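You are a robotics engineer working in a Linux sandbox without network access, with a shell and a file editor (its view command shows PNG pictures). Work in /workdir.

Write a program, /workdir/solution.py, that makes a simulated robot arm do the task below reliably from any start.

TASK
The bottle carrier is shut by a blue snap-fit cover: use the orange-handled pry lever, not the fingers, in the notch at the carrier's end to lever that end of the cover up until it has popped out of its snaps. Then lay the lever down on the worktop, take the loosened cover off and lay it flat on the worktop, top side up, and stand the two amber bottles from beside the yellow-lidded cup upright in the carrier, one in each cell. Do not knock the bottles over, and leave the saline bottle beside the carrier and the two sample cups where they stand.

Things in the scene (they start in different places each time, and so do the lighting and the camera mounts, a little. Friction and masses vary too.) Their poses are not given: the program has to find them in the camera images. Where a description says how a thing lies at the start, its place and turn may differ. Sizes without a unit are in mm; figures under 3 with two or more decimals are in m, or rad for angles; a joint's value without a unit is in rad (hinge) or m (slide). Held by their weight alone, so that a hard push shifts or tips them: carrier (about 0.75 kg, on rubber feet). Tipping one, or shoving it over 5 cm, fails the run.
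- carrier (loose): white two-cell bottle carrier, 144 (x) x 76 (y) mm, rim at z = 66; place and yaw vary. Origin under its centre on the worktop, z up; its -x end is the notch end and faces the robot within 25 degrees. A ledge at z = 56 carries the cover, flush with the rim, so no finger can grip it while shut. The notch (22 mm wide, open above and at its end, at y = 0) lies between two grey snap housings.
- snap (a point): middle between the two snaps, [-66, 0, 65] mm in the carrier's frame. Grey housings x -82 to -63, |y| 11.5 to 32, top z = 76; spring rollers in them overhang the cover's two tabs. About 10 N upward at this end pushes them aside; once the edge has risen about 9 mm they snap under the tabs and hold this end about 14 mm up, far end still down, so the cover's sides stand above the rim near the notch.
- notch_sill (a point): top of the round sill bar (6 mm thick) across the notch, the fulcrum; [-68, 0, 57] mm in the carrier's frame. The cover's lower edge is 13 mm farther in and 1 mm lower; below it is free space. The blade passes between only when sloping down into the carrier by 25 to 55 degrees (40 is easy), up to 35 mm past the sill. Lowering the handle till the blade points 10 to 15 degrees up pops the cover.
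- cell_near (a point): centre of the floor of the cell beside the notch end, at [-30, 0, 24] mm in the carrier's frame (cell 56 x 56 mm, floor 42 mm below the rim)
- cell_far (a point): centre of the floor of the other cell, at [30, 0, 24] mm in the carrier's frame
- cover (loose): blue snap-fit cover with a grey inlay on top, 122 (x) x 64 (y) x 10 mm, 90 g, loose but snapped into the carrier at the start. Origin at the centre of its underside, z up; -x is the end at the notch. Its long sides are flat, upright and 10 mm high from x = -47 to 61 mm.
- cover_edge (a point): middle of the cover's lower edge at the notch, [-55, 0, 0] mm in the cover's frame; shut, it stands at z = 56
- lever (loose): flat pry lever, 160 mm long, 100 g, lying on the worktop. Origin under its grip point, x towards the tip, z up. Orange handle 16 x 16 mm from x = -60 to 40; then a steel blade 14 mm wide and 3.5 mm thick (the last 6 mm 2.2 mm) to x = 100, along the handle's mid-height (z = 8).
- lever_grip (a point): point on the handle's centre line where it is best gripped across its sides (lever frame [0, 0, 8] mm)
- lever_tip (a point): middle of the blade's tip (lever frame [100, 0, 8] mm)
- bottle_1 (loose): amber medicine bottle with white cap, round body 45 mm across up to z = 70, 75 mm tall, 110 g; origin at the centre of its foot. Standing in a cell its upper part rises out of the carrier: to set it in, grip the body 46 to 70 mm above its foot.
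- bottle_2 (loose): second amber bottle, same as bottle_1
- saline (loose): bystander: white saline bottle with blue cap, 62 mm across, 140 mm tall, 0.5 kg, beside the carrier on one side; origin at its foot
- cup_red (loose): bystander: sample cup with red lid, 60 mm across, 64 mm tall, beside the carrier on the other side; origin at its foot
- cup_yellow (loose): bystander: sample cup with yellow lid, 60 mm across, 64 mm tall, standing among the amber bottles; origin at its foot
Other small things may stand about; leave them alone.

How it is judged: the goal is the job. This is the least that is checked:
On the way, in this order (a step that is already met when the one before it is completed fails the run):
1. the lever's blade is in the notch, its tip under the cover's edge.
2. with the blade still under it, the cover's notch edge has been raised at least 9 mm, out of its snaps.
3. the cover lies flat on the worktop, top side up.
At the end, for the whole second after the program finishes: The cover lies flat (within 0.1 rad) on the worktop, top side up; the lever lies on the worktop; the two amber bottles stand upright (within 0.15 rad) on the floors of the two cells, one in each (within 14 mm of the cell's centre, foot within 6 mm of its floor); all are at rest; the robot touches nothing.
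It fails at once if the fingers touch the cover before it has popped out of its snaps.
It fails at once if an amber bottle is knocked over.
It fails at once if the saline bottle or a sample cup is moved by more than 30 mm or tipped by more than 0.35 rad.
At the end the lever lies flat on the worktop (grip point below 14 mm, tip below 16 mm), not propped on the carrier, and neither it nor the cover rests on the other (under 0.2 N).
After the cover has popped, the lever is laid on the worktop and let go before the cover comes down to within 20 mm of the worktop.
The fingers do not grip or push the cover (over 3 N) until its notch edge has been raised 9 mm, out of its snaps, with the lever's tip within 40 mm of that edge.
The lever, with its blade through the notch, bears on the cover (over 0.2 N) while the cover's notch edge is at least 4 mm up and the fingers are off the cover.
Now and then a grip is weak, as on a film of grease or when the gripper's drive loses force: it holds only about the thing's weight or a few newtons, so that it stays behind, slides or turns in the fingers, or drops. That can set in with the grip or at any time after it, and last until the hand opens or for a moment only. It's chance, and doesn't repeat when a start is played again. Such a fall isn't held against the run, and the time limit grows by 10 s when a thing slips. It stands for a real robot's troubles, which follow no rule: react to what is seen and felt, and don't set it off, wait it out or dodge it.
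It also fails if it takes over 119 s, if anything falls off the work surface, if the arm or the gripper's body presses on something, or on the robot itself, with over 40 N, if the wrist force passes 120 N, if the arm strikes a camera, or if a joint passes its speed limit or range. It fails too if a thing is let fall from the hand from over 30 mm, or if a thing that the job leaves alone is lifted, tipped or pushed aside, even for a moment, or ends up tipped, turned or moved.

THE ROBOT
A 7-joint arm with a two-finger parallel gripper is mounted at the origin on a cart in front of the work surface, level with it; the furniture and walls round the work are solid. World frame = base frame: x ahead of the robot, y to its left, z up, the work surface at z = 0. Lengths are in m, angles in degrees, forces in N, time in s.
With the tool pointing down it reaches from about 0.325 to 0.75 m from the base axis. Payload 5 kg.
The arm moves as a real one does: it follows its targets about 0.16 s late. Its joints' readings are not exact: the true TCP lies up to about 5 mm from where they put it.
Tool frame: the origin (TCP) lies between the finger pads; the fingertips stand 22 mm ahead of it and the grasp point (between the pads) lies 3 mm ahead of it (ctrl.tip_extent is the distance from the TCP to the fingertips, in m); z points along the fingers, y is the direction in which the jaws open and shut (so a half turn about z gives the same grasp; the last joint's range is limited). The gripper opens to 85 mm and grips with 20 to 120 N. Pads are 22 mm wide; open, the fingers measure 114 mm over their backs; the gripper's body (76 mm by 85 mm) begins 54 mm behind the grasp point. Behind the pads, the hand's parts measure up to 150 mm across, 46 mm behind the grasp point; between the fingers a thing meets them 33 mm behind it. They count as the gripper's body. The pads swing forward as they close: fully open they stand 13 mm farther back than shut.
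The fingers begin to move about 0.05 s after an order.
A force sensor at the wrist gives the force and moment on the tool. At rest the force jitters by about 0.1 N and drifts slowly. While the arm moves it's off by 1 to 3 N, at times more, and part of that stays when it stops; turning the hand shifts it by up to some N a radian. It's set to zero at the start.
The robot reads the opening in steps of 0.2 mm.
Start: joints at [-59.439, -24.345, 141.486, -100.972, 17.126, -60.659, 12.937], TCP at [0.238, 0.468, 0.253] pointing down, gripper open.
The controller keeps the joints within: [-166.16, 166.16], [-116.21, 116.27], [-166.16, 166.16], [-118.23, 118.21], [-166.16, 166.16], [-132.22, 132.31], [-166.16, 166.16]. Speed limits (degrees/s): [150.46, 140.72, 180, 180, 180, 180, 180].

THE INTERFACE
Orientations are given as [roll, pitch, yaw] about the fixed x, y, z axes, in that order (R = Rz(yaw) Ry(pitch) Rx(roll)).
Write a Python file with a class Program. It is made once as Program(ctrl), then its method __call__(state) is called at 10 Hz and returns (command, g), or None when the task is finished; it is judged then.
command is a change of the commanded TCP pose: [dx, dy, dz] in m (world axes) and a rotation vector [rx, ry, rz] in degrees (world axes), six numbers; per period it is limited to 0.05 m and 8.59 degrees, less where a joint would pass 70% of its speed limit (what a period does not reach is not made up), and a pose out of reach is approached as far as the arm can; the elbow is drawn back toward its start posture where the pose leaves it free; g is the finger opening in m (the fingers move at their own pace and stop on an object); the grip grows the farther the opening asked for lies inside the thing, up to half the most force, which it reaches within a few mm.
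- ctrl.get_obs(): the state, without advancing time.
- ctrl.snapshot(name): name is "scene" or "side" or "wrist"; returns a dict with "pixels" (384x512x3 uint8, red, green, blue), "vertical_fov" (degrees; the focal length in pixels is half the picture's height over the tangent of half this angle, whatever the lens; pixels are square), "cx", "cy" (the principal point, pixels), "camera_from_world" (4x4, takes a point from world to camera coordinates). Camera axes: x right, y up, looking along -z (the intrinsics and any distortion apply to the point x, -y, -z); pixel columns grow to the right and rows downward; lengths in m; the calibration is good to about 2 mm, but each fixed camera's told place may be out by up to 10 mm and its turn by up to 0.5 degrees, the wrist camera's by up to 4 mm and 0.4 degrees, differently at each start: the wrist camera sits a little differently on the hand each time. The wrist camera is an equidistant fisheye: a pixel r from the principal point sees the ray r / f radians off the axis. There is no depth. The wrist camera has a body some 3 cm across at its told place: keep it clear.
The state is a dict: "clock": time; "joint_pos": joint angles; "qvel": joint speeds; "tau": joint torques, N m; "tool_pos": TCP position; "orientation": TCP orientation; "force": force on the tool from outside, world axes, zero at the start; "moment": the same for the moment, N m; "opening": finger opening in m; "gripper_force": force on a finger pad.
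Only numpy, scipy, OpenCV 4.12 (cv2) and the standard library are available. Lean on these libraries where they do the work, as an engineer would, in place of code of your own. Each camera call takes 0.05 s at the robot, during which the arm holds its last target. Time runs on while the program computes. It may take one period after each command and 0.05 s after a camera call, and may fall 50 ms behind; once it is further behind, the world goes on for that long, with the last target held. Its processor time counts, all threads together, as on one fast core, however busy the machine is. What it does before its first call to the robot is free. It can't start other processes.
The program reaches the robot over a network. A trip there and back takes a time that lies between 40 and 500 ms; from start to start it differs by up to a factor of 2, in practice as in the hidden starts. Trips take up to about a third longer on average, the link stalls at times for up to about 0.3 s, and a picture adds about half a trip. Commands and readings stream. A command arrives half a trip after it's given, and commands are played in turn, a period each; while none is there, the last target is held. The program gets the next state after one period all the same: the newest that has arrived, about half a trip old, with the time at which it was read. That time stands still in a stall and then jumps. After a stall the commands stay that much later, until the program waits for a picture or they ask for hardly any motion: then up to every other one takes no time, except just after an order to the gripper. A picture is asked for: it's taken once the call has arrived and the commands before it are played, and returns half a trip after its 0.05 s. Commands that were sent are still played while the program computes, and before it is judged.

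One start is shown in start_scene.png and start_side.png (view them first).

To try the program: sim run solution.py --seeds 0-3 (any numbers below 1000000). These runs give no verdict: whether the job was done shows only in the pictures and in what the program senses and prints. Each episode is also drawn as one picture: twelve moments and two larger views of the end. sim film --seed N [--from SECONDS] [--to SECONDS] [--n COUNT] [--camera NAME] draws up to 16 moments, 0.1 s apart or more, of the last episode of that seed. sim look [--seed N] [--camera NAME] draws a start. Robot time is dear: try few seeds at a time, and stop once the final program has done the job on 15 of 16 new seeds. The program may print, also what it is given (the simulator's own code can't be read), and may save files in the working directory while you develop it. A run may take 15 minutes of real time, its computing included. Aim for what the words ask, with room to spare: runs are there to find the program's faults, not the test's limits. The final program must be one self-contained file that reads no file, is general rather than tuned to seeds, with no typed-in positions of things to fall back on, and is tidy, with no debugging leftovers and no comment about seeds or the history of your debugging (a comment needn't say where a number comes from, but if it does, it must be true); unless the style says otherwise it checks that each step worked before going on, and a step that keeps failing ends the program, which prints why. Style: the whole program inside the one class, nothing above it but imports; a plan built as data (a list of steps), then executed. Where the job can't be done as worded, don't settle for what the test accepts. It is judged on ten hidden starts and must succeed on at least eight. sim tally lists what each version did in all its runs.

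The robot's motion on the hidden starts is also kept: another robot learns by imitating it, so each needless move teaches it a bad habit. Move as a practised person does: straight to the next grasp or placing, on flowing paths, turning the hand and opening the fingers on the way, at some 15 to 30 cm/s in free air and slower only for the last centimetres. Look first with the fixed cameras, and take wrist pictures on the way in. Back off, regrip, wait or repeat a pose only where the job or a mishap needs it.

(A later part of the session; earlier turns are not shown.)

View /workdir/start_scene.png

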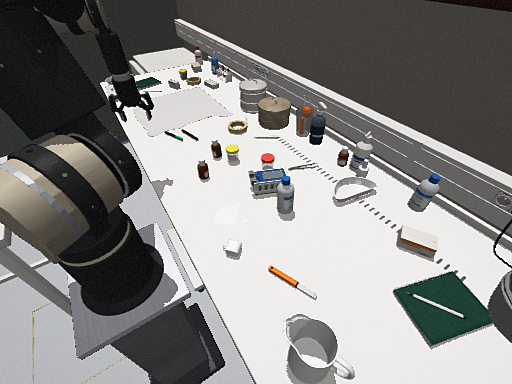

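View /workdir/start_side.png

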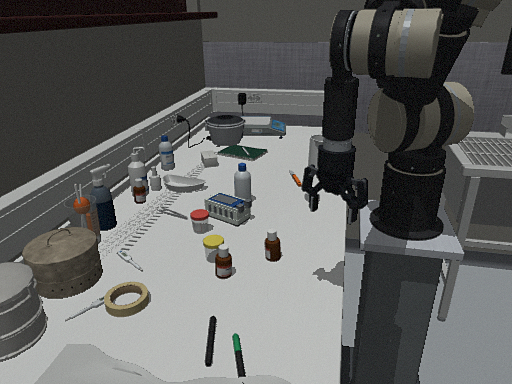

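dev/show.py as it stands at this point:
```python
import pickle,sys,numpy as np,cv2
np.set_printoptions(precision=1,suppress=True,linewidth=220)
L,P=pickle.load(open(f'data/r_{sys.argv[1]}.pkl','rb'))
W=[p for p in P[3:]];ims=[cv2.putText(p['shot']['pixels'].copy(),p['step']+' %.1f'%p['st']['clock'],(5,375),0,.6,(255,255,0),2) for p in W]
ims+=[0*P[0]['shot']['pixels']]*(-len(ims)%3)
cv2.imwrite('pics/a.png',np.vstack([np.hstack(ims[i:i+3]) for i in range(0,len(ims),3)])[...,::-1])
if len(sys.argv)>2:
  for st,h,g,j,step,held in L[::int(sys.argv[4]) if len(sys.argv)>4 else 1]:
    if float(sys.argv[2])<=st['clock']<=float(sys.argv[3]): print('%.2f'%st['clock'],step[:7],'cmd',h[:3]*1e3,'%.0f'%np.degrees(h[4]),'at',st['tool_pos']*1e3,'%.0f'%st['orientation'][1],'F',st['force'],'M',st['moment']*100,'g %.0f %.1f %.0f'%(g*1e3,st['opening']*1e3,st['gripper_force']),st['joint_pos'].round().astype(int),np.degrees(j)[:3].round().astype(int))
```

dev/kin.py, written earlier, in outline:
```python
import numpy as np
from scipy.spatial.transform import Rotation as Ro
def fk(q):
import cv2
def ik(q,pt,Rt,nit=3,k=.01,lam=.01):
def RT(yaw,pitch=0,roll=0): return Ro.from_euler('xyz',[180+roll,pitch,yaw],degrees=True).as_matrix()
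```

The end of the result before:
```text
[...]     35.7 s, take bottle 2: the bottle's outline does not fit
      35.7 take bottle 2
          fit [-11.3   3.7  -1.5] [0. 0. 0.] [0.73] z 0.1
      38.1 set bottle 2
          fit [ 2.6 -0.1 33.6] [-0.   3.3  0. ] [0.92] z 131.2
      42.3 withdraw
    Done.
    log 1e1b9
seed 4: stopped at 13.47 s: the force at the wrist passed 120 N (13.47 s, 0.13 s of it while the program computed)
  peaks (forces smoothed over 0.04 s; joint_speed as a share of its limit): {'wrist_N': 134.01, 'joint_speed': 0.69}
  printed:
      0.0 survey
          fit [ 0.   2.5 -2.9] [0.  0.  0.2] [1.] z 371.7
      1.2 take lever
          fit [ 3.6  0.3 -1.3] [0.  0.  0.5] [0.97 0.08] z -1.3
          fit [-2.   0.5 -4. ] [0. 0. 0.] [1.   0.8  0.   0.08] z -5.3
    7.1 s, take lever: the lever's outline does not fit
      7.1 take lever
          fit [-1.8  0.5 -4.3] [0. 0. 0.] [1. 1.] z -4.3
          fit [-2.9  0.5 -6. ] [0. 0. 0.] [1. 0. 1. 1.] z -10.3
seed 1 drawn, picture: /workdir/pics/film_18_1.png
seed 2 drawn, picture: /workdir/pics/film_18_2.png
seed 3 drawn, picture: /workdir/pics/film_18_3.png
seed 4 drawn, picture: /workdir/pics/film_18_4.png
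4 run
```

```bash
cd /workdir; python3 dev/show.py da940 12 18 2| cut -c1-200; cp pics/a.png pics/b.png; python3 dev/show.py c59d6; cp pics/a.png pics/c.png;  python3 dev/show.py 1e1b9 11 18 2| cut -c1-200
```

View /workdir/pics/b.png

View /workdir/pics/a.png

View /workdir/pics/film_18_4.png

```text
12.11 pry cmd [497.1 -44.7 108.6] 37 at [501.5 -41.1 113.9] 44 F [ 0.1 -0.1 -0.9] M [ 22.7 -56.9  -1.1] g 8 14.3 59 [-145  -70  156  -57   20 -101   -9] [-125  -75  107]
12.31 pry cmd [493.5 -46.1 105.3] 33 at [499.6 -42.5 110.9] 42 F [4.9 0.8 5.3] M [ 14.6 -88.7   7.8] g 8 14.3 60 [-145  -69  156  -59   20  -98   -9] [-125  -75  107]
12.51 pry cmd [490.1 -47.4 101.6] 29 at [497.3 -42.2 110. ] 39 F [-0.   0.7  1.4] M [ 19.5 -60.6   1.3] g 8 14.3 59 [-144  -65  156  -65   20  -93  -10] [-125  -75  107]
12.71 pry cmd [486.9 -48.6  97.8] 24 at [494.2 -43.  108.2] 35 F [-0.3 -0.5  0.5] M [ 18.5 -48.3  -0.5] g 8 14.3 59 [-142  -62  156  -72   20  -86  -11] [-125  -75  107]
12.89 pry cmd [484.1 -49.7  93.8] 20 at [491.2 -44.5 105.1] 31 F [ 0.8  0.1 -0.8] M [ 16.5 -43.9   1.9] g 8 14.3 59 [-141  -58  156  -78   20  -80  -11] [-125  -75  107]
13.11 pry cmd [481.6 -50.7  89.6] 16 at [487.6 -45.8 101. ] 26 F [-0.2  1.3 -0.3] M [ 13.4 -37.3   0.9] g 8 14.3 59 [-140  -54  156  -85   20  -72  -12] [-125  -75  107]
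13.29 pry cmd [479.4 -51.5  85.3] 11 at [484.9 -46.8  97.3] 22 F [ 0.4  1.  -0.8] M [ 10.6 -32.7   0.9] g 8 14.3 59 [-139  -51  155  -90   21  -66  -13] [-125  -75  107]
13.51 pry cmd [477.7 -52.2  81.1] 7 at [482.1 -47.9  92.9] 17 F [-0.4  0.4 -0.6] M [ 11.6 -25.4  -0.3] g 8 14.3 59 [-138  -47  155  -97   21  -58  -14] [-125  -75  107]
13.67 pry cmd [476.6 -52.6  78.1] 4 at [480.4 -49.1  89.8] 14 F [ 0.8  0.3 -1.8] M [  5.8 -16.3   1.8] g 8 14.3 59 [-137  -45  155 -101   22  -53  -15] [-125  -75  107]
13.90 pry cmd [476.  -52.9  76.2] 2 at [478.1 -49.9  84.9] 9 F [ 0.4 -1.  -1.8] M [-18.6 -12.   -2.8] g 8 14.3 59 [-137  -42  156 -108   24  -45  -16] [-125  -75  107]
14.11 pry cmd [475.5 -53.1  74.4] 0 at [476.6 -50.3  81.7] 5 F [ 0.6 -1.6 -3.4] M [-31.7  -1.2  -6.5] g 8 14.3 59 [-136  -40  156 -112   25  -39  -17] [-125  -75  107]
14.30 pry cmd [475.  -53.2  72.6] -1 at [475.9 -50.7  79.3] 3 F [-0.3 -0.3 -2.3] M [-12.2   6.7  -1.8] g 8 14.3 59 [-136  -39  157 -114   26  -35  -18] [-125  -75  107]
14.51 pry cmd [474.6 -53.4  70.8] -3 at [475.2 -51.1  76.3] 1 F [1.1 0.6 2.4] M [  4.6 -47.9  -3. ] g 8 14.3 59 [-136  -38  157 -116   27  -32  -20] [-125  -75  107]
14.68 pry cmd [474.3 -53.5  69. ] -5 at [474.2 -50.3  74.7] -0 F [ 0.2 -1.7  2.3] M [-28.7 -23.8 -12.2] g 8 14.3 59 [-135  -38  156 -117   30  -30  -23] [-125  -75  107]
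14.90 pry cmd [474.  -53.6  67.2] -6 at [475.1 -50.   74.1] -2 F [-0.4 -0.4 -2.1] M [-9.5 16.6  0.1] g 8 14.3 59 [-133  -40  150 -118   41  -30  -34] [-125  -75  107]
15.09 pry cmd [473.7 -53.7  65.3] -8 at [474.2 -49.9  71.2] -4 F [ 0.8 -2.1  1.7] M [-24.  -34.3 -13.6] g 8 14.3 59 [-130  -44  143 -118   54  -32  -47] [-125  -75  107]
15.30 pry cmd [473.5 -53.8  63.6] -10 at [471.1 -47.8  70.6] -5 F [ 0.3 -1.  -2.1] M [-39.2 -12.3 -18. ] g 8 14.3 59 [-127  -51  131 -118   70  -40  -65] [-125  -75  107]
15.51 pry cmd [473.4 -53.9  62.7] -10 at [462.5 -54.3  68.3] -5 F [-0.1  0.9 -0.7] M [-4.5  7.3 -0.7] g 8 14.3 59 [-126  -69  114 -118   87  -60  -78] [-125  -75  107]
15.71 pry cmd [473.4 -53.9  62.6] -11 at [459.6 -66.1  65.8] -5 F [-2.8  3.8  2.1] M [76.7 -1.8 41.3] g 8 14.3 59 [-128  -89   98 -118   98  -83  -83] [-125  -75  107]
15.91 pry cmd [473.4 -53.9  62.6] -11 at [458.5 -76.9  61.9] -6 F [0.8 7.6 6.6] M [154.2 -86.1  73.5] g 8 14.3 60 [-133 -106   83 -118  107 -102  -83] [-125  -75  107]
16.07 pry cmd [473.4 -53.9  62.6] -11 at [455.8 -77.5  58.9] -6 F [-4.5 -2.2  3.3] M [-5.  11.8 -0.6] g 8 14.3 60 [-134 -110   79 -118  109 -108  -83] [-125  -75  107]
16.30 pry cmd [473.4 -53.9  62.6] -11 at [462.2 -66.7  66.8] -7 F [-0.3 -0.6 -1.6] M [-36.5  15.9 -14.4] g 8 14.3 59 [-134 -109   78 -118  110 -109  -82] [-125  -75  107]
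16.88 pry cmd [473.4 -53.9  62.6] -11 at [460.3 -68.3  64.7] -7 F [-0.7 -0.1 -1.3] M [-6.7 13.3 -0.3] g 8 14.3 59 [-135 -110   78 -118  110 -109  -82] [-125  -75  107]
17.10 pry cmd [473.4 -53.9  62.6] -11 at [460.3 -68.5  64.7] -7 F [-0.8  0.1 -1.2] M [-7.  13.8  0.7] g 8 14.3 59 [-135 -110   78 -118  110 -109  -82] [-125  -75  107]
17.29 pry cmd [473.4 -53.9  62.6] -11 at [460.3 -68.5  64.7] -7 F [-0.8 -0.1 -1.4] M [-5.8 13.9  0.7] g 8 14.3 59 [-135 -110   78 -118  110 -109  -82] [-125  -75  107]
17.48 insert  cmd [461.2 -68.1  76.9] -6 at [460.3 -68.6  64.7] -7 F [-0.9  0.2 -1.2] M [-7.9 14.2 -1.3] g 8 14.3 59 [-135 -110   78 -118  110 -109  -82] [-140  -91   97]
17.69 insert  cmd [467.7 -64.6 110.4] -2 at [460.3 -68.6  64.7] -7 F [-0.7  0.3 -1.5] M [-5.9 15.7 -0.7] g 8 14.3 59 [-135 -110   78 -118  110 -109  -82] [-140  -91   97]
17.89 insert  cmd [482.4 -56.5 133.8] 9 at [457.1 -70.   70.1] -7 F [ 0.7  1.3 -1.8] M [-6.2 15.9  0.2] g 8 14.3 59 [-135 -109   78 -118  109 -109  -82] [-140  -91   97]
11.08 insert  cmd [460.9  31.2 114.3] 47 at [447.8  30.  125.7] 47 F [ 0.2  0.2 -2. ] M [  3.4 -64.7   0.2] g 8 14.3 59 [ -26   65   70  -73  -31 -118   41] [-23  67  67]
11.34 insert  cmd [461.2  31.2 114. ] 47 at [455.1  31.  119.6] 47 F [-0.2 -0.5 -1.4] M [  4.3 -63.4  -0.2] g 8 14.3 59 [ -26   67   71  -71  -33 -119   40] [-23  67  67]
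11.55 pry cmd [459.   31.1 112.5] 45 at [459.3  31.5 115.2] 47 F [ 0.  -0.4 -1. ] M [  4.  -64.5   0.3] g 8 14.3 59 [ -25   68   71  -70  -34 -119   40] [15 35 -4]
11.75 pry cmd [455.4  30.8 109.9] 41 at [460.9  31.5 114.1] 47 F [-0.2 -0.7 -1.9] M [  2.4 -62.9   1.5] g 8 14.3 59 [ -25   68   71  -69  -34 -120   40] [15 35 -4]
11.97 pry cmd [451.6  30.6 106.8] 37 at [459.6  32.7 111.6] 46 F [3.5 0.2 2.6] M [  3.6 -78.8  -0.3] g 8 14.3 59 [ -26   67   72  -72  -34 -118   41] [15 35 -4]
12.17 pry cmd [448.1  30.3 103.4] 33 at [457.4  31.4 110.6] 42 F [ 0.8 -0.2 -0.4] M [  8.3 -64.7  -2.3] g 8 14.3 59 [ -28   65   72  -77  -34 -113   41] [15 35 -4]
12.37 pry cmd [444.8  30.1  99.7] 28 at [454.3  30.1 108.8] 38 F [-0.3 -0.4 -1.6] M [  2.7 -52.9   0.6] g 8 14.3 59 [ -31   61   72  -84  -34 -107   42] [15 35 -4]
12.55 pry cmd [441.9  29.9  96.1] 24 at [451.   29.7 105.9] 35 F [-0.  -0.7 -1.2] M [  3.  -50.4   0.4] g 8 14.3 59 [ -33   58   73  -90  -34 -101   43] [15 35 -4]
12.77 pry cmd [439.6  29.8  92.8] 21 at [446.8  29.9 102.2] 30 F [ 0.5 -0.6 -0.4] M [  5.1 -47.9  -1.2] g 8 14.3 59 [-35  55  74 -97 -34 -94  44] [15 35 -4]
12.95 pry cmd [438.   29.7  90.2] 18 at [444.1  29.6  98.9] 26 F [ 1.8  0.5 -0. ] M [  9.9 -45.7  -1.3] g 8 14.3 59 [ -37   52   74 -102  -34  -88   45] [15 35 -4]
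13.14 pry cmd [437.   29.6  88.4] 16 at [441.6  29.1  95.7] 23 F [ 0.7  0.2 -0.5] M [ 10.6 -42.6   0.1] g 8 14.3 59 [ -39   49   75 -108  -35  -82   46] [15 35 -4]
13.37 pry cmd [436.1  29.5  86.8] 14 at [439.3  28.6  92.5] 19 F [ 0.8 -0.5  0.3] M [  7.2 -36.9  -1.1] g 8 14.3 59 [ -41   46   76 -113  -35  -76   48] [15 35 -4]
13.57 pry cmd [435.3  29.5  85.2] 13 at [438.2  29.   90.2] 17 F [-1.3  0.1 -0.7] M [ 10.4 -17.4   0.4] g 8 14.3 59 [ -41   44   75 -116  -35  -72   48] [15 35 -4]
13.77 pry cmd [434.6  29.4  83.5] 11 at [437.3  28.4  87.5] 15 F [1.4 1.2 5.5] M [ 48.5 -73.6   2.7] g 8 14.3 59 [ -40   41   71 -117  -34  -67   46] [15 35 -4]
13.97 pry cmd [433.9  29.4  81.9] 9 at [436.8  28.1  86.8] 13 F [2.1 1.5 0.8] M [ 37.2 -65.4   4.1] g 8 14.3 59 [ -36   37   64 -118  -32  -62   43] [15 35 -4]
14.14 pry cmd [433.2  29.3  80.2] 8 at [436.3  28.3  85.9] 12 F [ 1.6 -0.2 -1.4] M [  3.4 -61.2  -0.2] g 8 14.3 59 [ -32   35   58 -118  -30  -58   40] [15 35 -4]
14.37 pry cmd [432.6  29.3  78.5] 6 at [435.6  28.4  83.9] 10 F [ 1.9 -1.9 -0.2] M [-25.  -37.7  -3.1] g 8 14.3 59 [ -26   33   50 -118  -28  -53   36] [15 35 -4]
14.53 pry cmd [432.1  29.3  76.7] 4 at [435.1  28.5  82.5] 8 F [-0.3 -1.8 -0.2] M [-32.   -9.1  -6.4] g 8 14.3 59 [ -22   32   44 -118  -26  -50   34] [15 35 -4]
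14.74 pry cmd [431.5  29.2  74.9] 2 at [434.6  28.6  80.8] 7 F [-1.7 -1.6  0. ] M [-38.   11.9  -9.9] g 8 14.3 59 [ -18   31   37 -118  -24  -46   31] [15 35 -4]
14.93 pry cmd [431.   29.2  72.8] 0 at [434.2  28.7  79.2] 5 F [-1.7 -2.5  0.3] M [-33.1  16.3 -10.9] g 8 14.3 59 [ -13   31   31 -118  -22  -42   28] [15 35 -4]
15.14 pry cmd [430.5  29.1  70.6] -2 at [433.7  28.8  77.3] 3 F [-0.8 -1.4  0.4] M [-26.6  16.3  -7.4] g 8 14.3 59 [  -8   31   25 -118  -19  -39   26] [15 35 -4]
15.35 pry cmd [430.1  29.1  68.3] -4 at [433.5  30.6  76.5] 2 F [-0.7 -0.5 -1.8] M [-11.5  17.1  -4.3] g 8 14.3 59 [  -6   31   22 -118  -18  -37   24] [15 35 -4]
15.57 pry cmd [429.8  29.1  65.9] -6 at [433.5  27.7  74.2] 1 F [ 1.  -0.1  1.6] M [ 13.  -29.9   4.9] g 8 14.3 59 [  -2   31   17 -118  -15  -34   21] [15 35 -4]
15.76 pry cmd [429.6  29.1  64.7] -7 at [432.8  29.1  72.2] -1 F [ 0.3 -1.2  0.8] M [-10.6 -10.2  -5.4] g 8 14.3 59 [   3   31   11 -118  -11  -30   18] [15 35 -4]
15.95 pry cmd [429.6  29.1  64.6] -7 at [432.3  29.5  70. ] -3 F [ 0.2 -1.1  1.7] M [-12.  -12.5  -3.9] g 8 14.3 59 [   7   32    5 -118   -7  -27   14] [15 35 -4]
16.73 pry cmd [429.6  29.1  64.6] -7 at [431.7  29.   65.4] -7 F [-1.3 -0.   1.6] M [10.1  5.8  5.5] g 8 14.3 59 [  15   34   -5 -118    5  -20    4] [15 35 -4]
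16.93 pry cmd [429.6  29.1  64.6] -7 at [431.6  29.2  65.3] -7 F [-0.5 -0.4  1.9] M [ -9.1 -15.3  -4.9] g 8 14.3 59 [  15   35   -5 -118    5  -20    4] [15 35 -4]
17.11 pry cmd [429.6  29.1  64.6] -7 at [431.4  29.4  65.1] -7 F [ 0.1 -0.6  2.9] M [ -8.1 -24.2  -2.7] g 8 14.3 59 [  15   35   -5 -118    5  -20    4] [15 35 -4]
17.30 pry cmd [429.6  29.1  64.6] -7 at [431.4  29.4  65.1] -7 F [-0.1 -0.6  3. ] M [ -6.5 -22.6  -3.5] g 8 14.3 59 [  15   35   -5 -118    5  -20    4] [15 35 -4]
17.52 lay lev cmd [422.8  28.8  66.2] -6 at [431.4  29.5  65.1] -7 F [-0.1 -0.6  2.6] M [ -6.9 -22.5  -3.3] g 8 14.3 59 [  15   35   -5 -118    5  -20    4] [19 40 -4]
17.71 lay lev cmd [408.2  27.8  68. ] -3 at [431.4  29.5  65.1] -7 F [-0.1 -0.6  2.8] M [ -7.4 -23.5  -3.4] g 8 14.3 59 [  15   35   -5 -118    5  -20    4] [19 40 -4]
17.93 lay lev cmd [395.   26.8  74.7] -1 at [425.7  28.8  64.9] -6 F [1. 0. 2.] M [  1.  -28.9  -0.6] g 8 14.3 59 [  15   34   -5 -118    5  -21    4] [19 40 -4]
```

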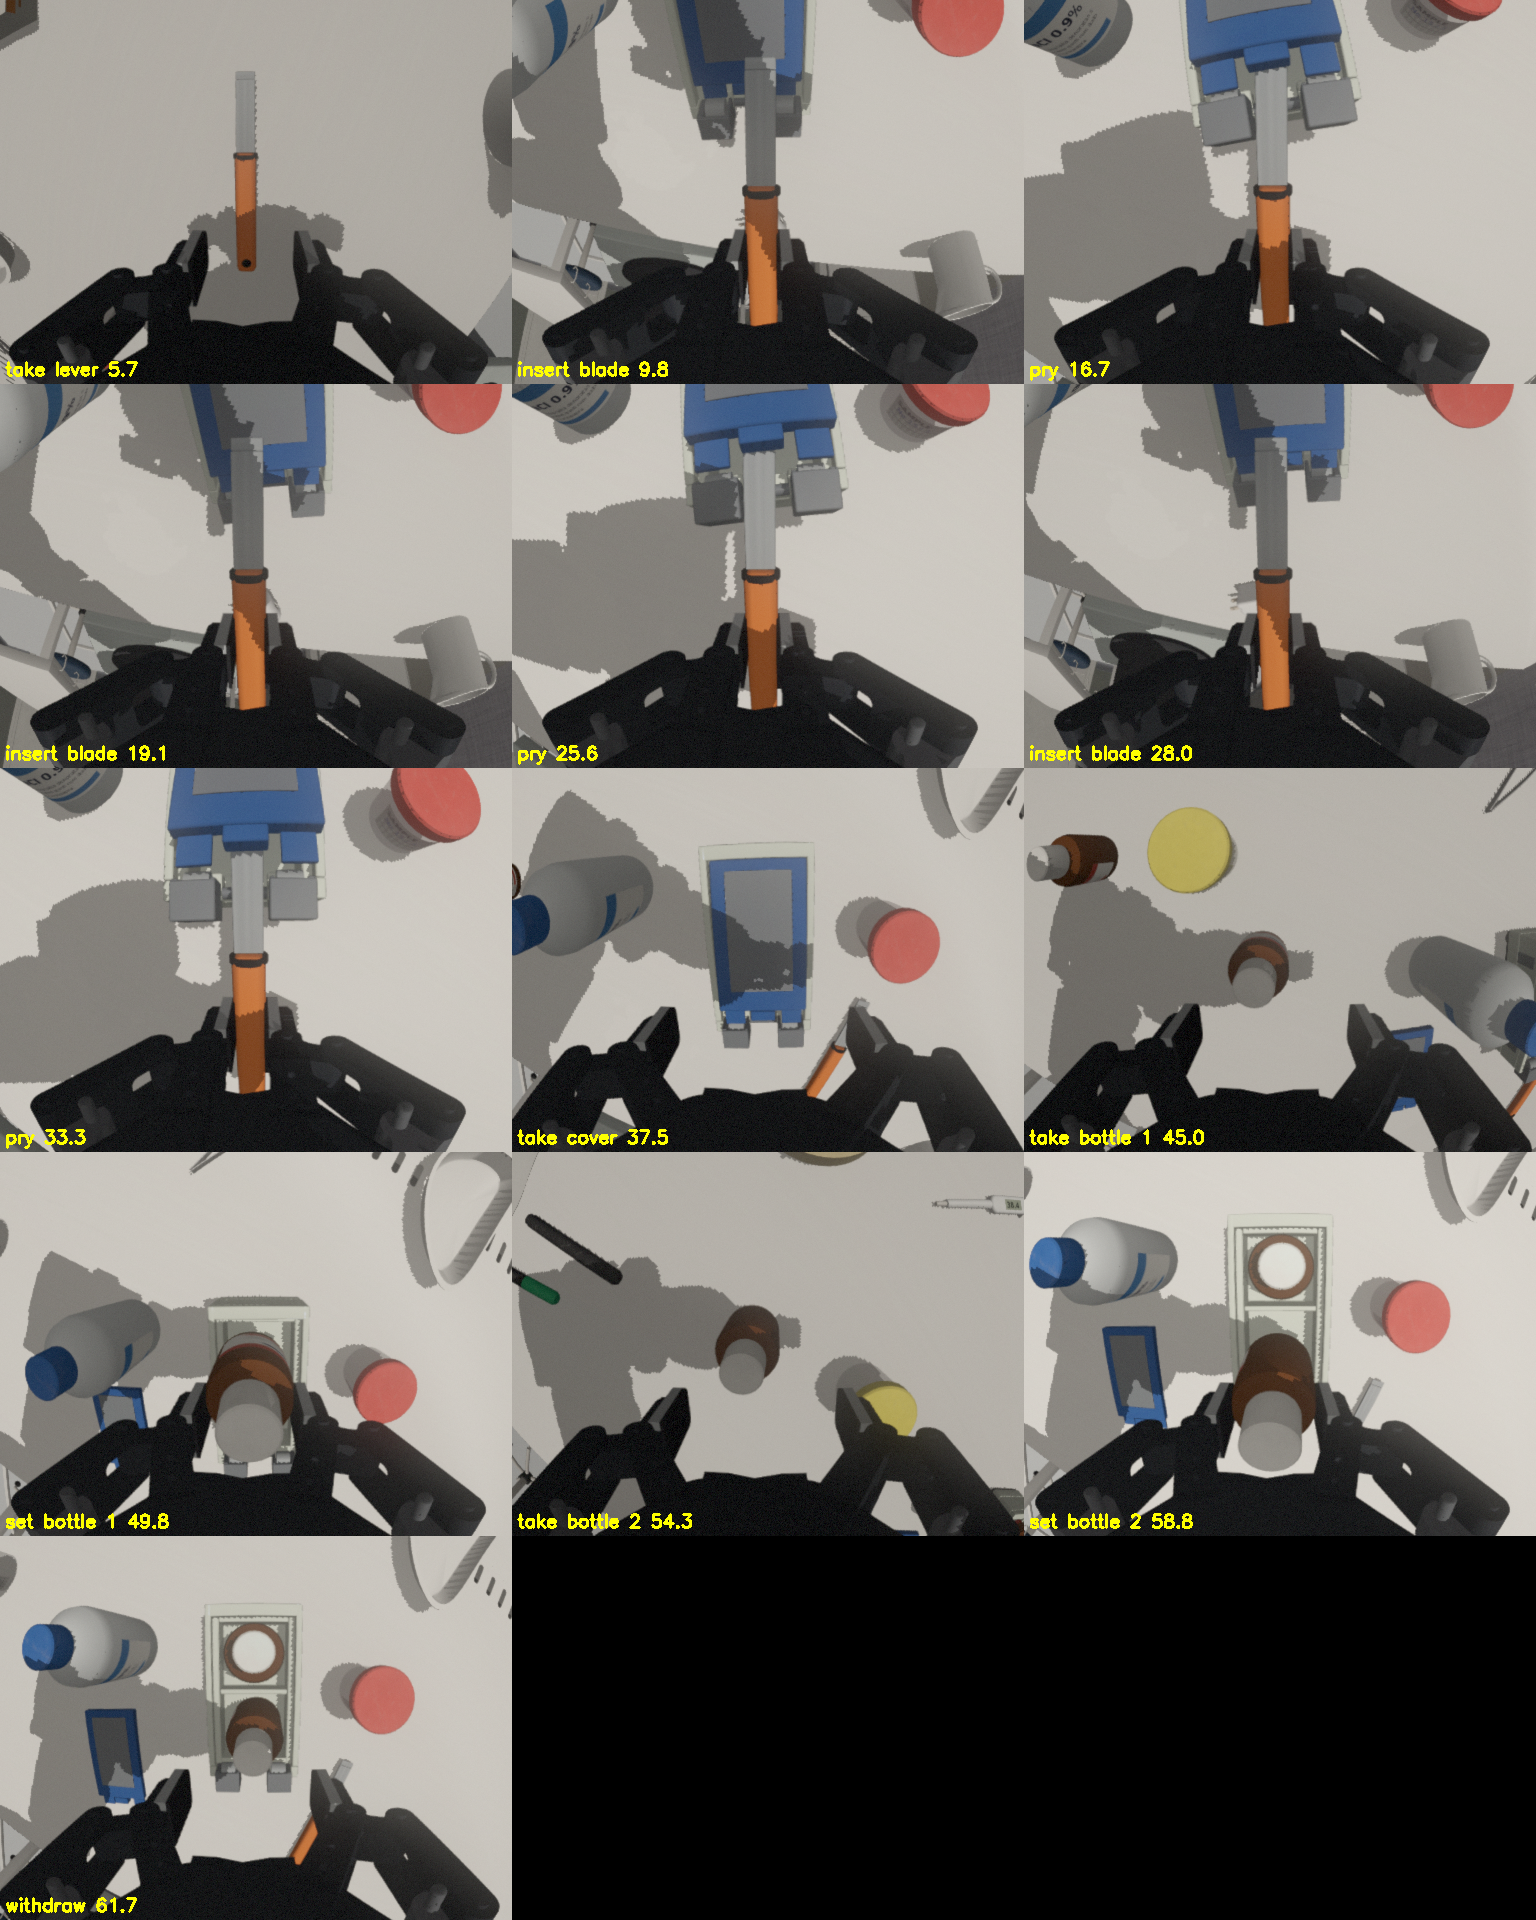

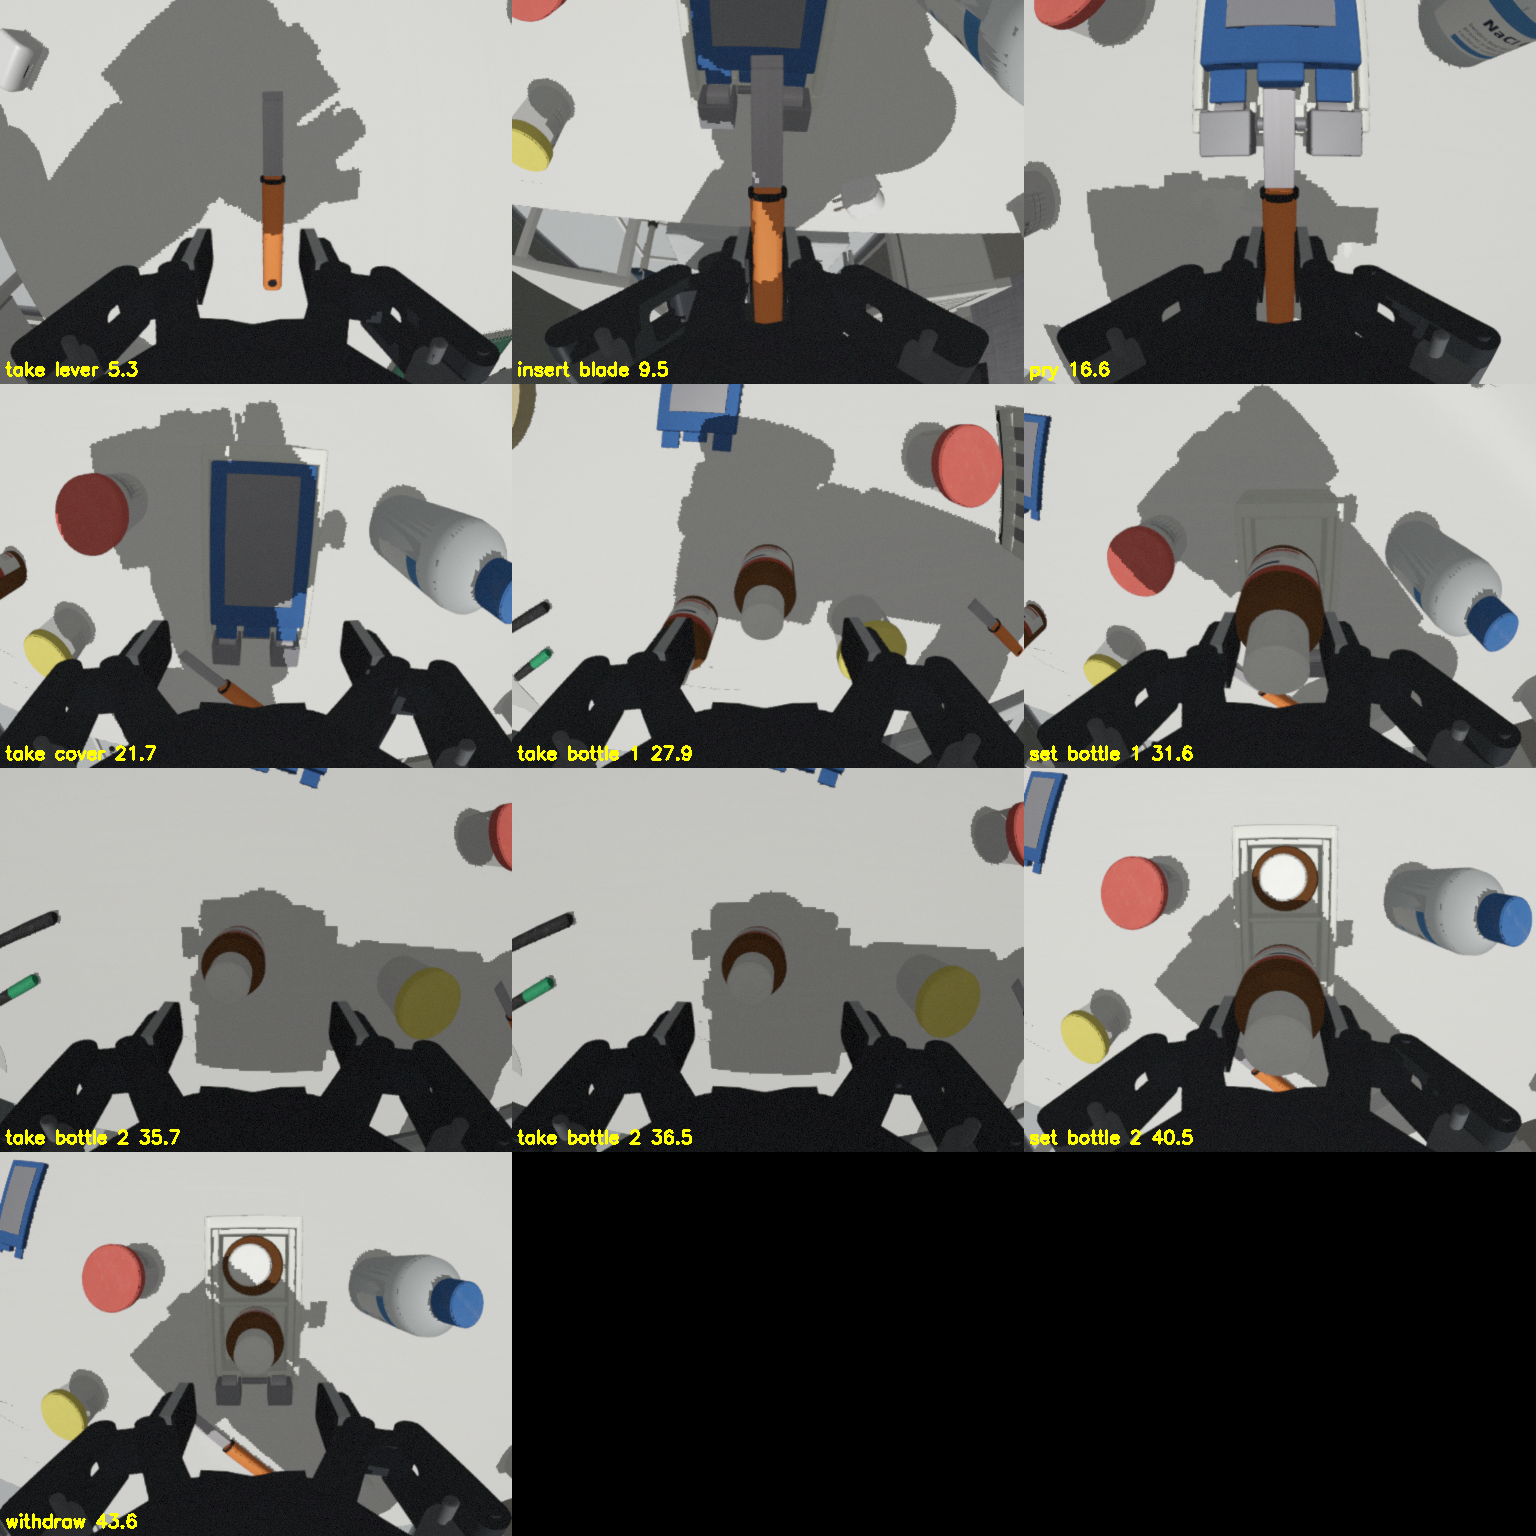

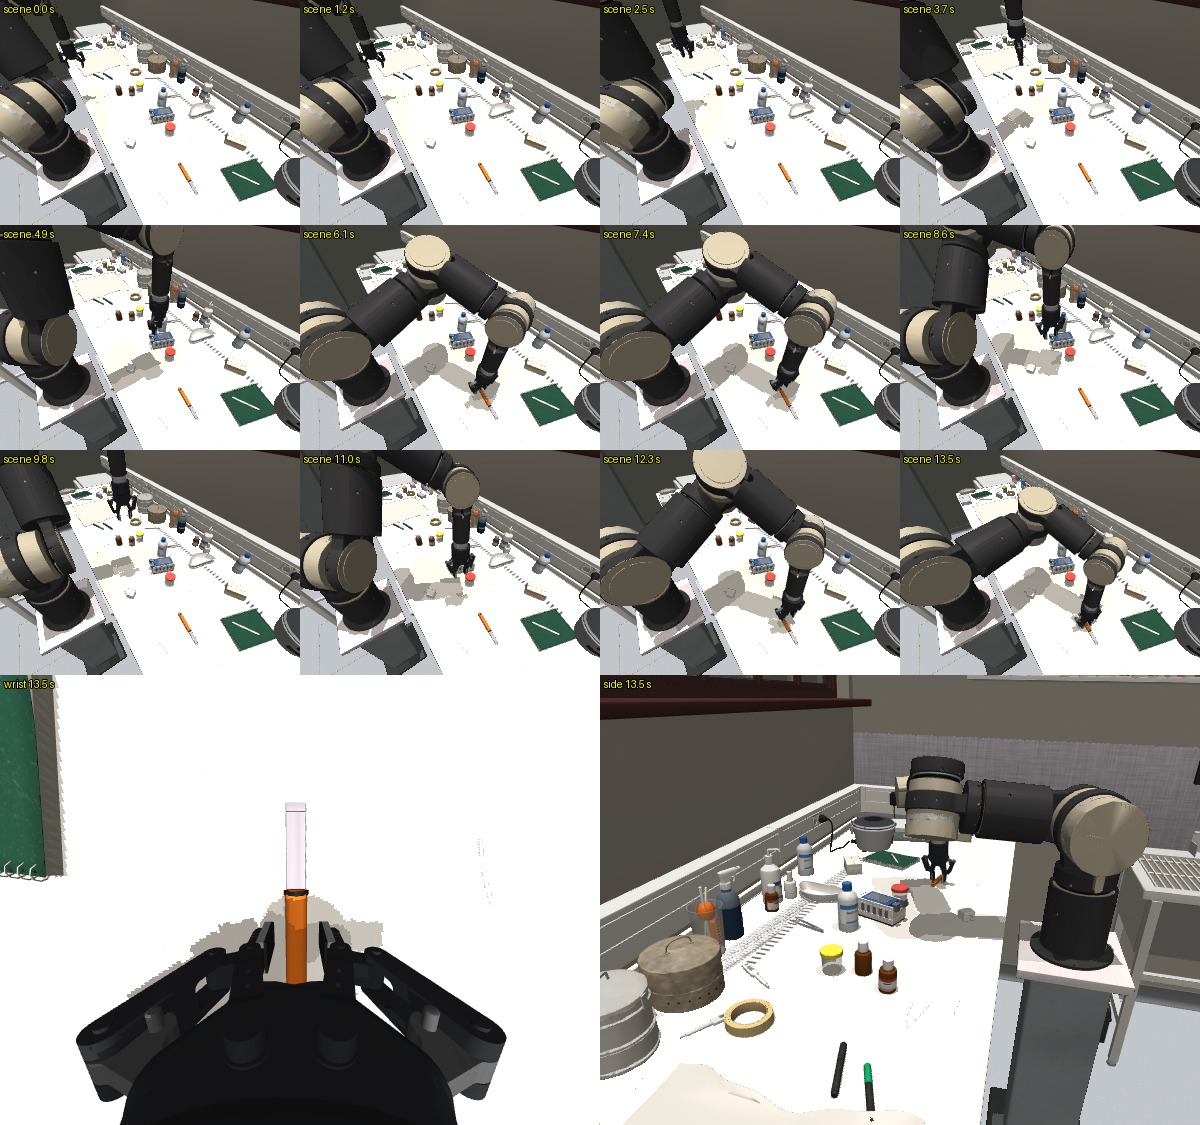

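```bash
cd /workdir; cat > dev/reg.py <<'E'
import pickle,sys,glob;sys.path.insert(0,'dev')
from kin import *
np.set_printoptions(precision=3,suppress=True,linewidth=200)
runs=[[l[0] for l in pickle.load(open(f,'rb'))[0]] for f in ['data/p1.pkl']+sorted(glob.glob('data/r_*'))]
A=[];B=[];I=[]
for r,S in enumerate(runs):
    Q=np.radians([s['joint_pos'] for s in S]);t=np.array([s['clock'] for s in S])
    for i in range(0,len(Q)-4,2):
        j=i+4
        if not .33<t[j]-t[i]<.47 or (np.abs(Q[max(0,i-2):j+2])>LIM-.04).any(): continue
        a=np.zeros(7);b=np.zeros(7);n0=None
        for k in range(i,j):
            q=(Q[k]+Q[k+1])/2;n=np.linalg.svd(fk(q)[2])[2][-1];n*=np.sign(n[2]);a+=n*(Q[k+1]-Q[k]);b+=n*(Q0-q)*(t[k+1]-t[k])
        A.append(a);B.append(b);I.append((r,t[i],np.linalg.norm(Q[j]-Q[i]),np.degrees(q[1])))
A=np.array(A);B=np.array(B);I=np.array(I)
from scipy.optimize import least_squares
for name,m in(('slow',(I[:,2]<.08)&(I[:,2]>.01)),('mid',(I[:,2]>.08)&(I[:,2]<.25)),('fast',I[:,2]>.25)):
    f=lambda x:A[m].sum(1)-B[m]@x
    r=least_squares(f,np.zeros(7),loss='soft_l1',f_scale=.005);print(name,m.sum(),r.x,np.degrees(np.abs(r.fun).mean()),np.degrees(np.abs(A[m].sum(1)).mean()))
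    r=least_squares(lambda x:A[m].sum(1)-B[m].sum(1)*x,[0],loss='soft_l1',f_scale=.005);print('   uniform',r.x,np.degrees(np.abs(r.fun).mean()))
    f=lambda x:A[m]@(x[:7]/x[:7].mean())-B[m]@x[7:]
    r=least_squares(f,np.r_[np.ones(7),np.zeros(7)],loss='soft_l1',f_scale=.005);print('   W',r.x[:7]/r.x[:7].mean(),r.x[7:],np.degrees(np.abs(r.fun).mean()))
for r in (1,4):
  for a,b,i in zip(A,B,I):
    if i[0]==r and i[1]<7: print(i.round(2),np.degrees(a.sum()).round(1),np.degrees(b).round(1),np.degrees(b.sum()).round(1))
E
python3 dev/reg.py; ls data;  python3 dev/show.py da940 0 6 2| cut -c1-60,140-200
```

```text
slow 149 [-0.029  0.059  0.101  0.404  0.182  0.184 -0.018] 0.5055761400446873 0.8932267792237302
   uniform [0.064] 0.6843962529198032
   W [ 1.284  0.086 -0.974  2.887  1.018  3.153 -0.454] [-0.001 -0.002  0.041  0.141  0.096  0.154 -0.009] 0.251892695452637
mid 186 [-0.035  0.215  0.315  1.405  0.356  0.828  0.026] 1.4738668478558121 3.5431939261766794
   uniform [0.315] 1.824861032611887
   W [0.409 0.077 0.024 3.13  0.949 1.833 0.578] [-0.033  0.017  0.207  0.74   0.332  0.475 -0.01 ] 1.0667811684522481
fast 170 [-0.062  0.816  0.402  0.544  0.123  0.17  -0.068] 1.7020152426350488 4.009437291798042
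   uniform [0.299] 2.73785567907128
   W [0.735 0.745 0.944 1.436 1.038 1.239 0.864] [-0.11   0.606  0.355  0.862  0.114  0.357 -0.031] 1.5668910404965255
[  1.     1.32   0.11 -21.25] -0.0 [ 0.  -0.1  0.2 -0.  -0.1  0.   0. ] 0.0
[  1.     1.52   0.27 -15.15] -0.1 [ 0.2 -0.4  0.7 -0.  -0.4 -0.   0.1] 0.1
[ 1.    1.72  0.4  -6.61] -0.3 [ 0.6 -0.7  1.5  0.  -0.6 -0.1  0.1] 0.8
[1.   1.92 0.49 3.65] -1.7 [1.2 1.  1.9 0.1 0.3 0.2 0.1] 4.7
[ 1.    2.12  0.45 11.01] 0.2 [1.1 4.2 1.1 0.1 2.1 1.1 0.2] 9.9
[ 1.    2.33  0.36 14.32] 5.7 [-0.2  6.4  0.   0.1  3.   2.1  0.1] 11.6
[ 1.    2.53  0.33 16.32] 8.6 [-1.8  7.3 -0.4  0.1  3.2  2.9 -0.4] 10.8
[ 1.    2.73  0.32 17.4 ] 9.8 [-3.2  7.6 -0.5  0.   3.2  3.3 -1.3] 9.2
[ 1.    2.93  0.3  17.73] 9.9 [-4.   7.3 -0.4  0.   3.   3.3 -2.1] 7.1
[ 1.    3.12  0.38 17.09] 12.1 [-5.7  8.6 -0.2  0.1  3.8  3.8 -4. ] 6.4
[ 1.    3.29  0.46 15.42] 13.6 [-6.6  9.3  0.1  0.1  4.4  3.8 -5.8] 5.3
[ 1.    3.53  0.51 13.13] 6.2 [-3.5  4.2  0.5  0.1  2.   1.6 -2.6] 2.2
[ 1.    3.72  0.56 15.2 ] -5.7 [-0.9 -3.7  3.3 -0.1 -2.5 -1.   6. ] 1.1
[ 1.    3.92  0.5  22.06] -7.2 [-1.3 -6.9  7.4 -0.3 -4.5 -1.9 10.2] 2.7
[ 1.    4.12  0.44 28.66] -2.6 [-1.8 -7.2 10.4 -0.4 -4.8 -1.9  9.7] 4.0
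[ 1.    4.31  0.43 34.9 ] -2.1 [-1.9 -8.3 12.8 -0.5 -5.9 -2.   9.7] 3.8
[ 1.    4.52  0.37 40.63] -1.7 [-1.6 -8.1 12.7 -0.5 -6.  -1.9  8.2] 2.8
[ 1.    5.52  0.07 49.18] -1.1 [-1.4 -9.5 16.4 -0.4 -9.  -1.7  7.2] 1.5
[ 1.    5.71  0.14 51.33] -1.8 [ -1.4 -10.   17.4  -0.5  -9.7  -1.6   7.2] 1.5
[ 1.    5.92  0.13 53.05] -1.8 [-1.2 -9.7 17.1 -0.4 -9.7 -1.3  6.6] 1.3
[ 1.    6.12  0.1  53.99] -1.7 [-1.1 -9.5 17.1 -0.4 -9.9 -1.1  6.1] 1.2
[ 1.    6.32  0.07 54.51] -1.7 [ -1.1  -9.8  18.2  -0.4 -10.6  -0.9   6.2] 1.5
[ 1.    6.52  0.04 54.58] -1.5 [ -1.1  -9.7  18.4  -0.4 -10.7  -0.8   6.2] 1.8
[ 1.    6.72  0.02 54.37] -1.2 [-0.9 -8.8 17.  -0.4 -9.9 -0.7  5.7] 2.0
[ 1.    6.92  0.02 54.19] -1.2 [ -0.9  -8.8  17.6  -0.4 -10.2  -0.6   5.9] 2.5
[  4.     1.27   0.15 -21.04] 0.0 [ 0.1 -0.1  0.3 -0.  -0.1  0.  -0.2] -0.0
[  4.     1.47   0.35 -15.22] 0.2 [ 0.4 -0.5  1.4 -0.  -0.4  0.  -0.9] 0.0
[ 4.    1.67  0.5  -7.89] 0.7 [ 1.  -1.1  3.1 -0.  -0.8 -0.  -1.8] 0.2
[4.   1.89 0.56 1.89] -1.3 [ 2.3 -0.1  3.9  0.  -0.2  0.1 -1.2] 4.8
[4.   2.09 0.52 9.15] -1.8 [3.2 3.9 2.7 0.1 2.1 0.8 2.2] 15.1
[ 4.    2.28  0.46 11.31] 3.0 [2.1 6.2 0.9 0.2 3.3 1.6 4.6] 18.9
[ 4.    2.49  0.4  13.75] 6.7 [ 0.2  6.4 -0.   0.1  3.1  2.   5.2] 17.0
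[ 4.    2.68  0.36 15.3 ] 7.4 [-1.7  6.9 -0.6  0.1  3.   2.4  5.9] 15.9
[ 4.    2.88  0.29 15.78] 8.1 [-4.   7.2 -1.   0.1  3.   2.8  6.6] 14.7
[ 4.    3.08  0.25 15.41] 8.2 [-5.7  7.1 -1.   0.   2.9  2.8  6.7] 13.0
[ 4.    3.29  0.25 13.73] 8.7 [-7.3  6.9 -0.8  0.1  2.9  2.6  6.6] 11.0
[ 4.    3.48  0.33 10.19] 9.6 [-9.   6.7 -0.3  0.1  3.1  2.3  6.5] 9.4
[4.   3.68 0.55 2.04] 11.0 [-10.3   5.2   1.1   0.1   2.6   1.4   4.8] 4.8
[  4.     3.88   0.72 -11.5 ] 3.1 [-9.2  1.5  3.1  0.   0.7  0.4 -0.5] -3.9
[  4.     4.08   0.68 -21.28] -3.5 [-6.7 -0.9  3.5  0.  -0.5  0.  -4.5] -9.1
[  4.     4.27   0.58 -27.77] 0.3 [-7.2 -0.2  2.6  0.   0.2  0.1 -4.9] -9.4
[  4.     4.45   0.51 -34.66] 1.5 [-8.5  0.6  1.6  0.1  1.2  0.1 -4.8] -9.8
[  4.     4.68   0.42 -40.64] 1.4 [-8.7  1.4  0.5  0.1  1.9  0.  -4.4] -9.1
p1.pkl
r_1e1b9.pkl
r_1f0e5.pkl
r_c59d6.pkl
r_da940.pkl
s0_0_953.pkl
s0_10_1018.pkl
s0_11_1027.pkl
s0_1_954.pkl
s0_2_957.pkl
s0_3_958.pkl
s0_4_985.pkl
s0_5_988.pkl
s0_6_991.pkl
s0_7_994.pkl
s0_8_1021.pkl
s0_9_1024.pkl
0.00 take le cmd [242.3 460.4 261.6] 0 at [237.6 468.1 253.3  13] [-67  52  70]
1.27 take le cmd [258.9 433.4 290.1] 0 at [237.6 468.1 253.3  -61   13] [-67  52  70]
1.47 take le cmd [278.  401.5 320.6] 0 at [240.7 463.9 256.961   14] [-67  52  70]
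1.67 take le cmd [292.  377.2 340.8] 0 at [253.9 443.6 279.1  -64   17] [-67  52  70]
1.89 take le cmd [304.2 355.4 356.5] 0 at [272.7 412.9 311.61  -68   23] [-67  52  70]
2.09 take le cmd [319.1 327.5 373.2] 0 at [289.  385.  335.45  -72   30] [-67  52  70]
2.27 take le cmd [340.2 286.5 392.3] 0 at [293.  368.7 349.5  40] [-67  52  70]
2.49 take le cmd [363.4 238.8 406.9] 0 at [311.3 339.5 367.   -82   48] [-67  52  70]
2.67 take le cmd [386.2 189.2 413.7] 1 at [330.1 306.1 382.9  53] [-67  52  70]
2.88 take le cmd [407.9 138.6 412.4] 1 at [354.1 259.2 400.8  -89   58] [-67  52  70]
3.08 take le cmd [428.3  88.3 403.1] 1 at [376.5 212.2 410.8  -91   61] [-67  52  70]
3.29 take le cmd [447.  39. 387.] 1 at [400.3 157.9 413.1] 192   63] [-67  52  70]
3.48 take le cmd [464.   -8.6 364.9] 1 at [420.  111.8 408.5  -91   63] [-67  52  70]
3.68 take le cmd [479.4 -54.5 338.2] 1 at [440.1  60.  394.8  -88   62] [-67  52  70]
3.88 take le cmd [493.3 -98.4 307.8] 1 at [457.3  12.3 374.9  -83   58] [-67  52  70]
4.08 take le cmd [ 505.9 -140.5  274.2] 1 at [469.9 -28.4 35  4  -77   48] [-67  52  70]
4.27 take le cmd [ 517.4 -181.   238.3] 1 at [485.1 -70.6 32  -72   40] [-67  52  70]
4.45 take le cmd [ 527.9 -219.9  200.4] 1 at [ 496.9 -115.1 9   18  -68   37] [-67  52  70]
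4.67 take le cmd [ 537.5 -257.3  160.9] 1 at [ 511.5 -160.8 6   23  -64   36] [-67  52  70]
4.88 take le cmd [ 545.9 -291.7  122.4] 1 at [ 523.2 -201.7 3   27  -62   35] [-67  52  70]
5.08 take le cmd [ 550.2 -309.6  101.8] 1 at [ 533.5 -239.7 9   30  -59   36] [-67  52  70]
5.28 take le cmd [ 551.  -311.1   93.4] 1 at [ 542.3 -275.5 5   33  -58   36] [-166  -66  140]
5.92 take le cmd [ 552.  -309.1   72.8] 1 at [ 552.5 -308.1 0   42  -58   33] [-166  -66  140]
```

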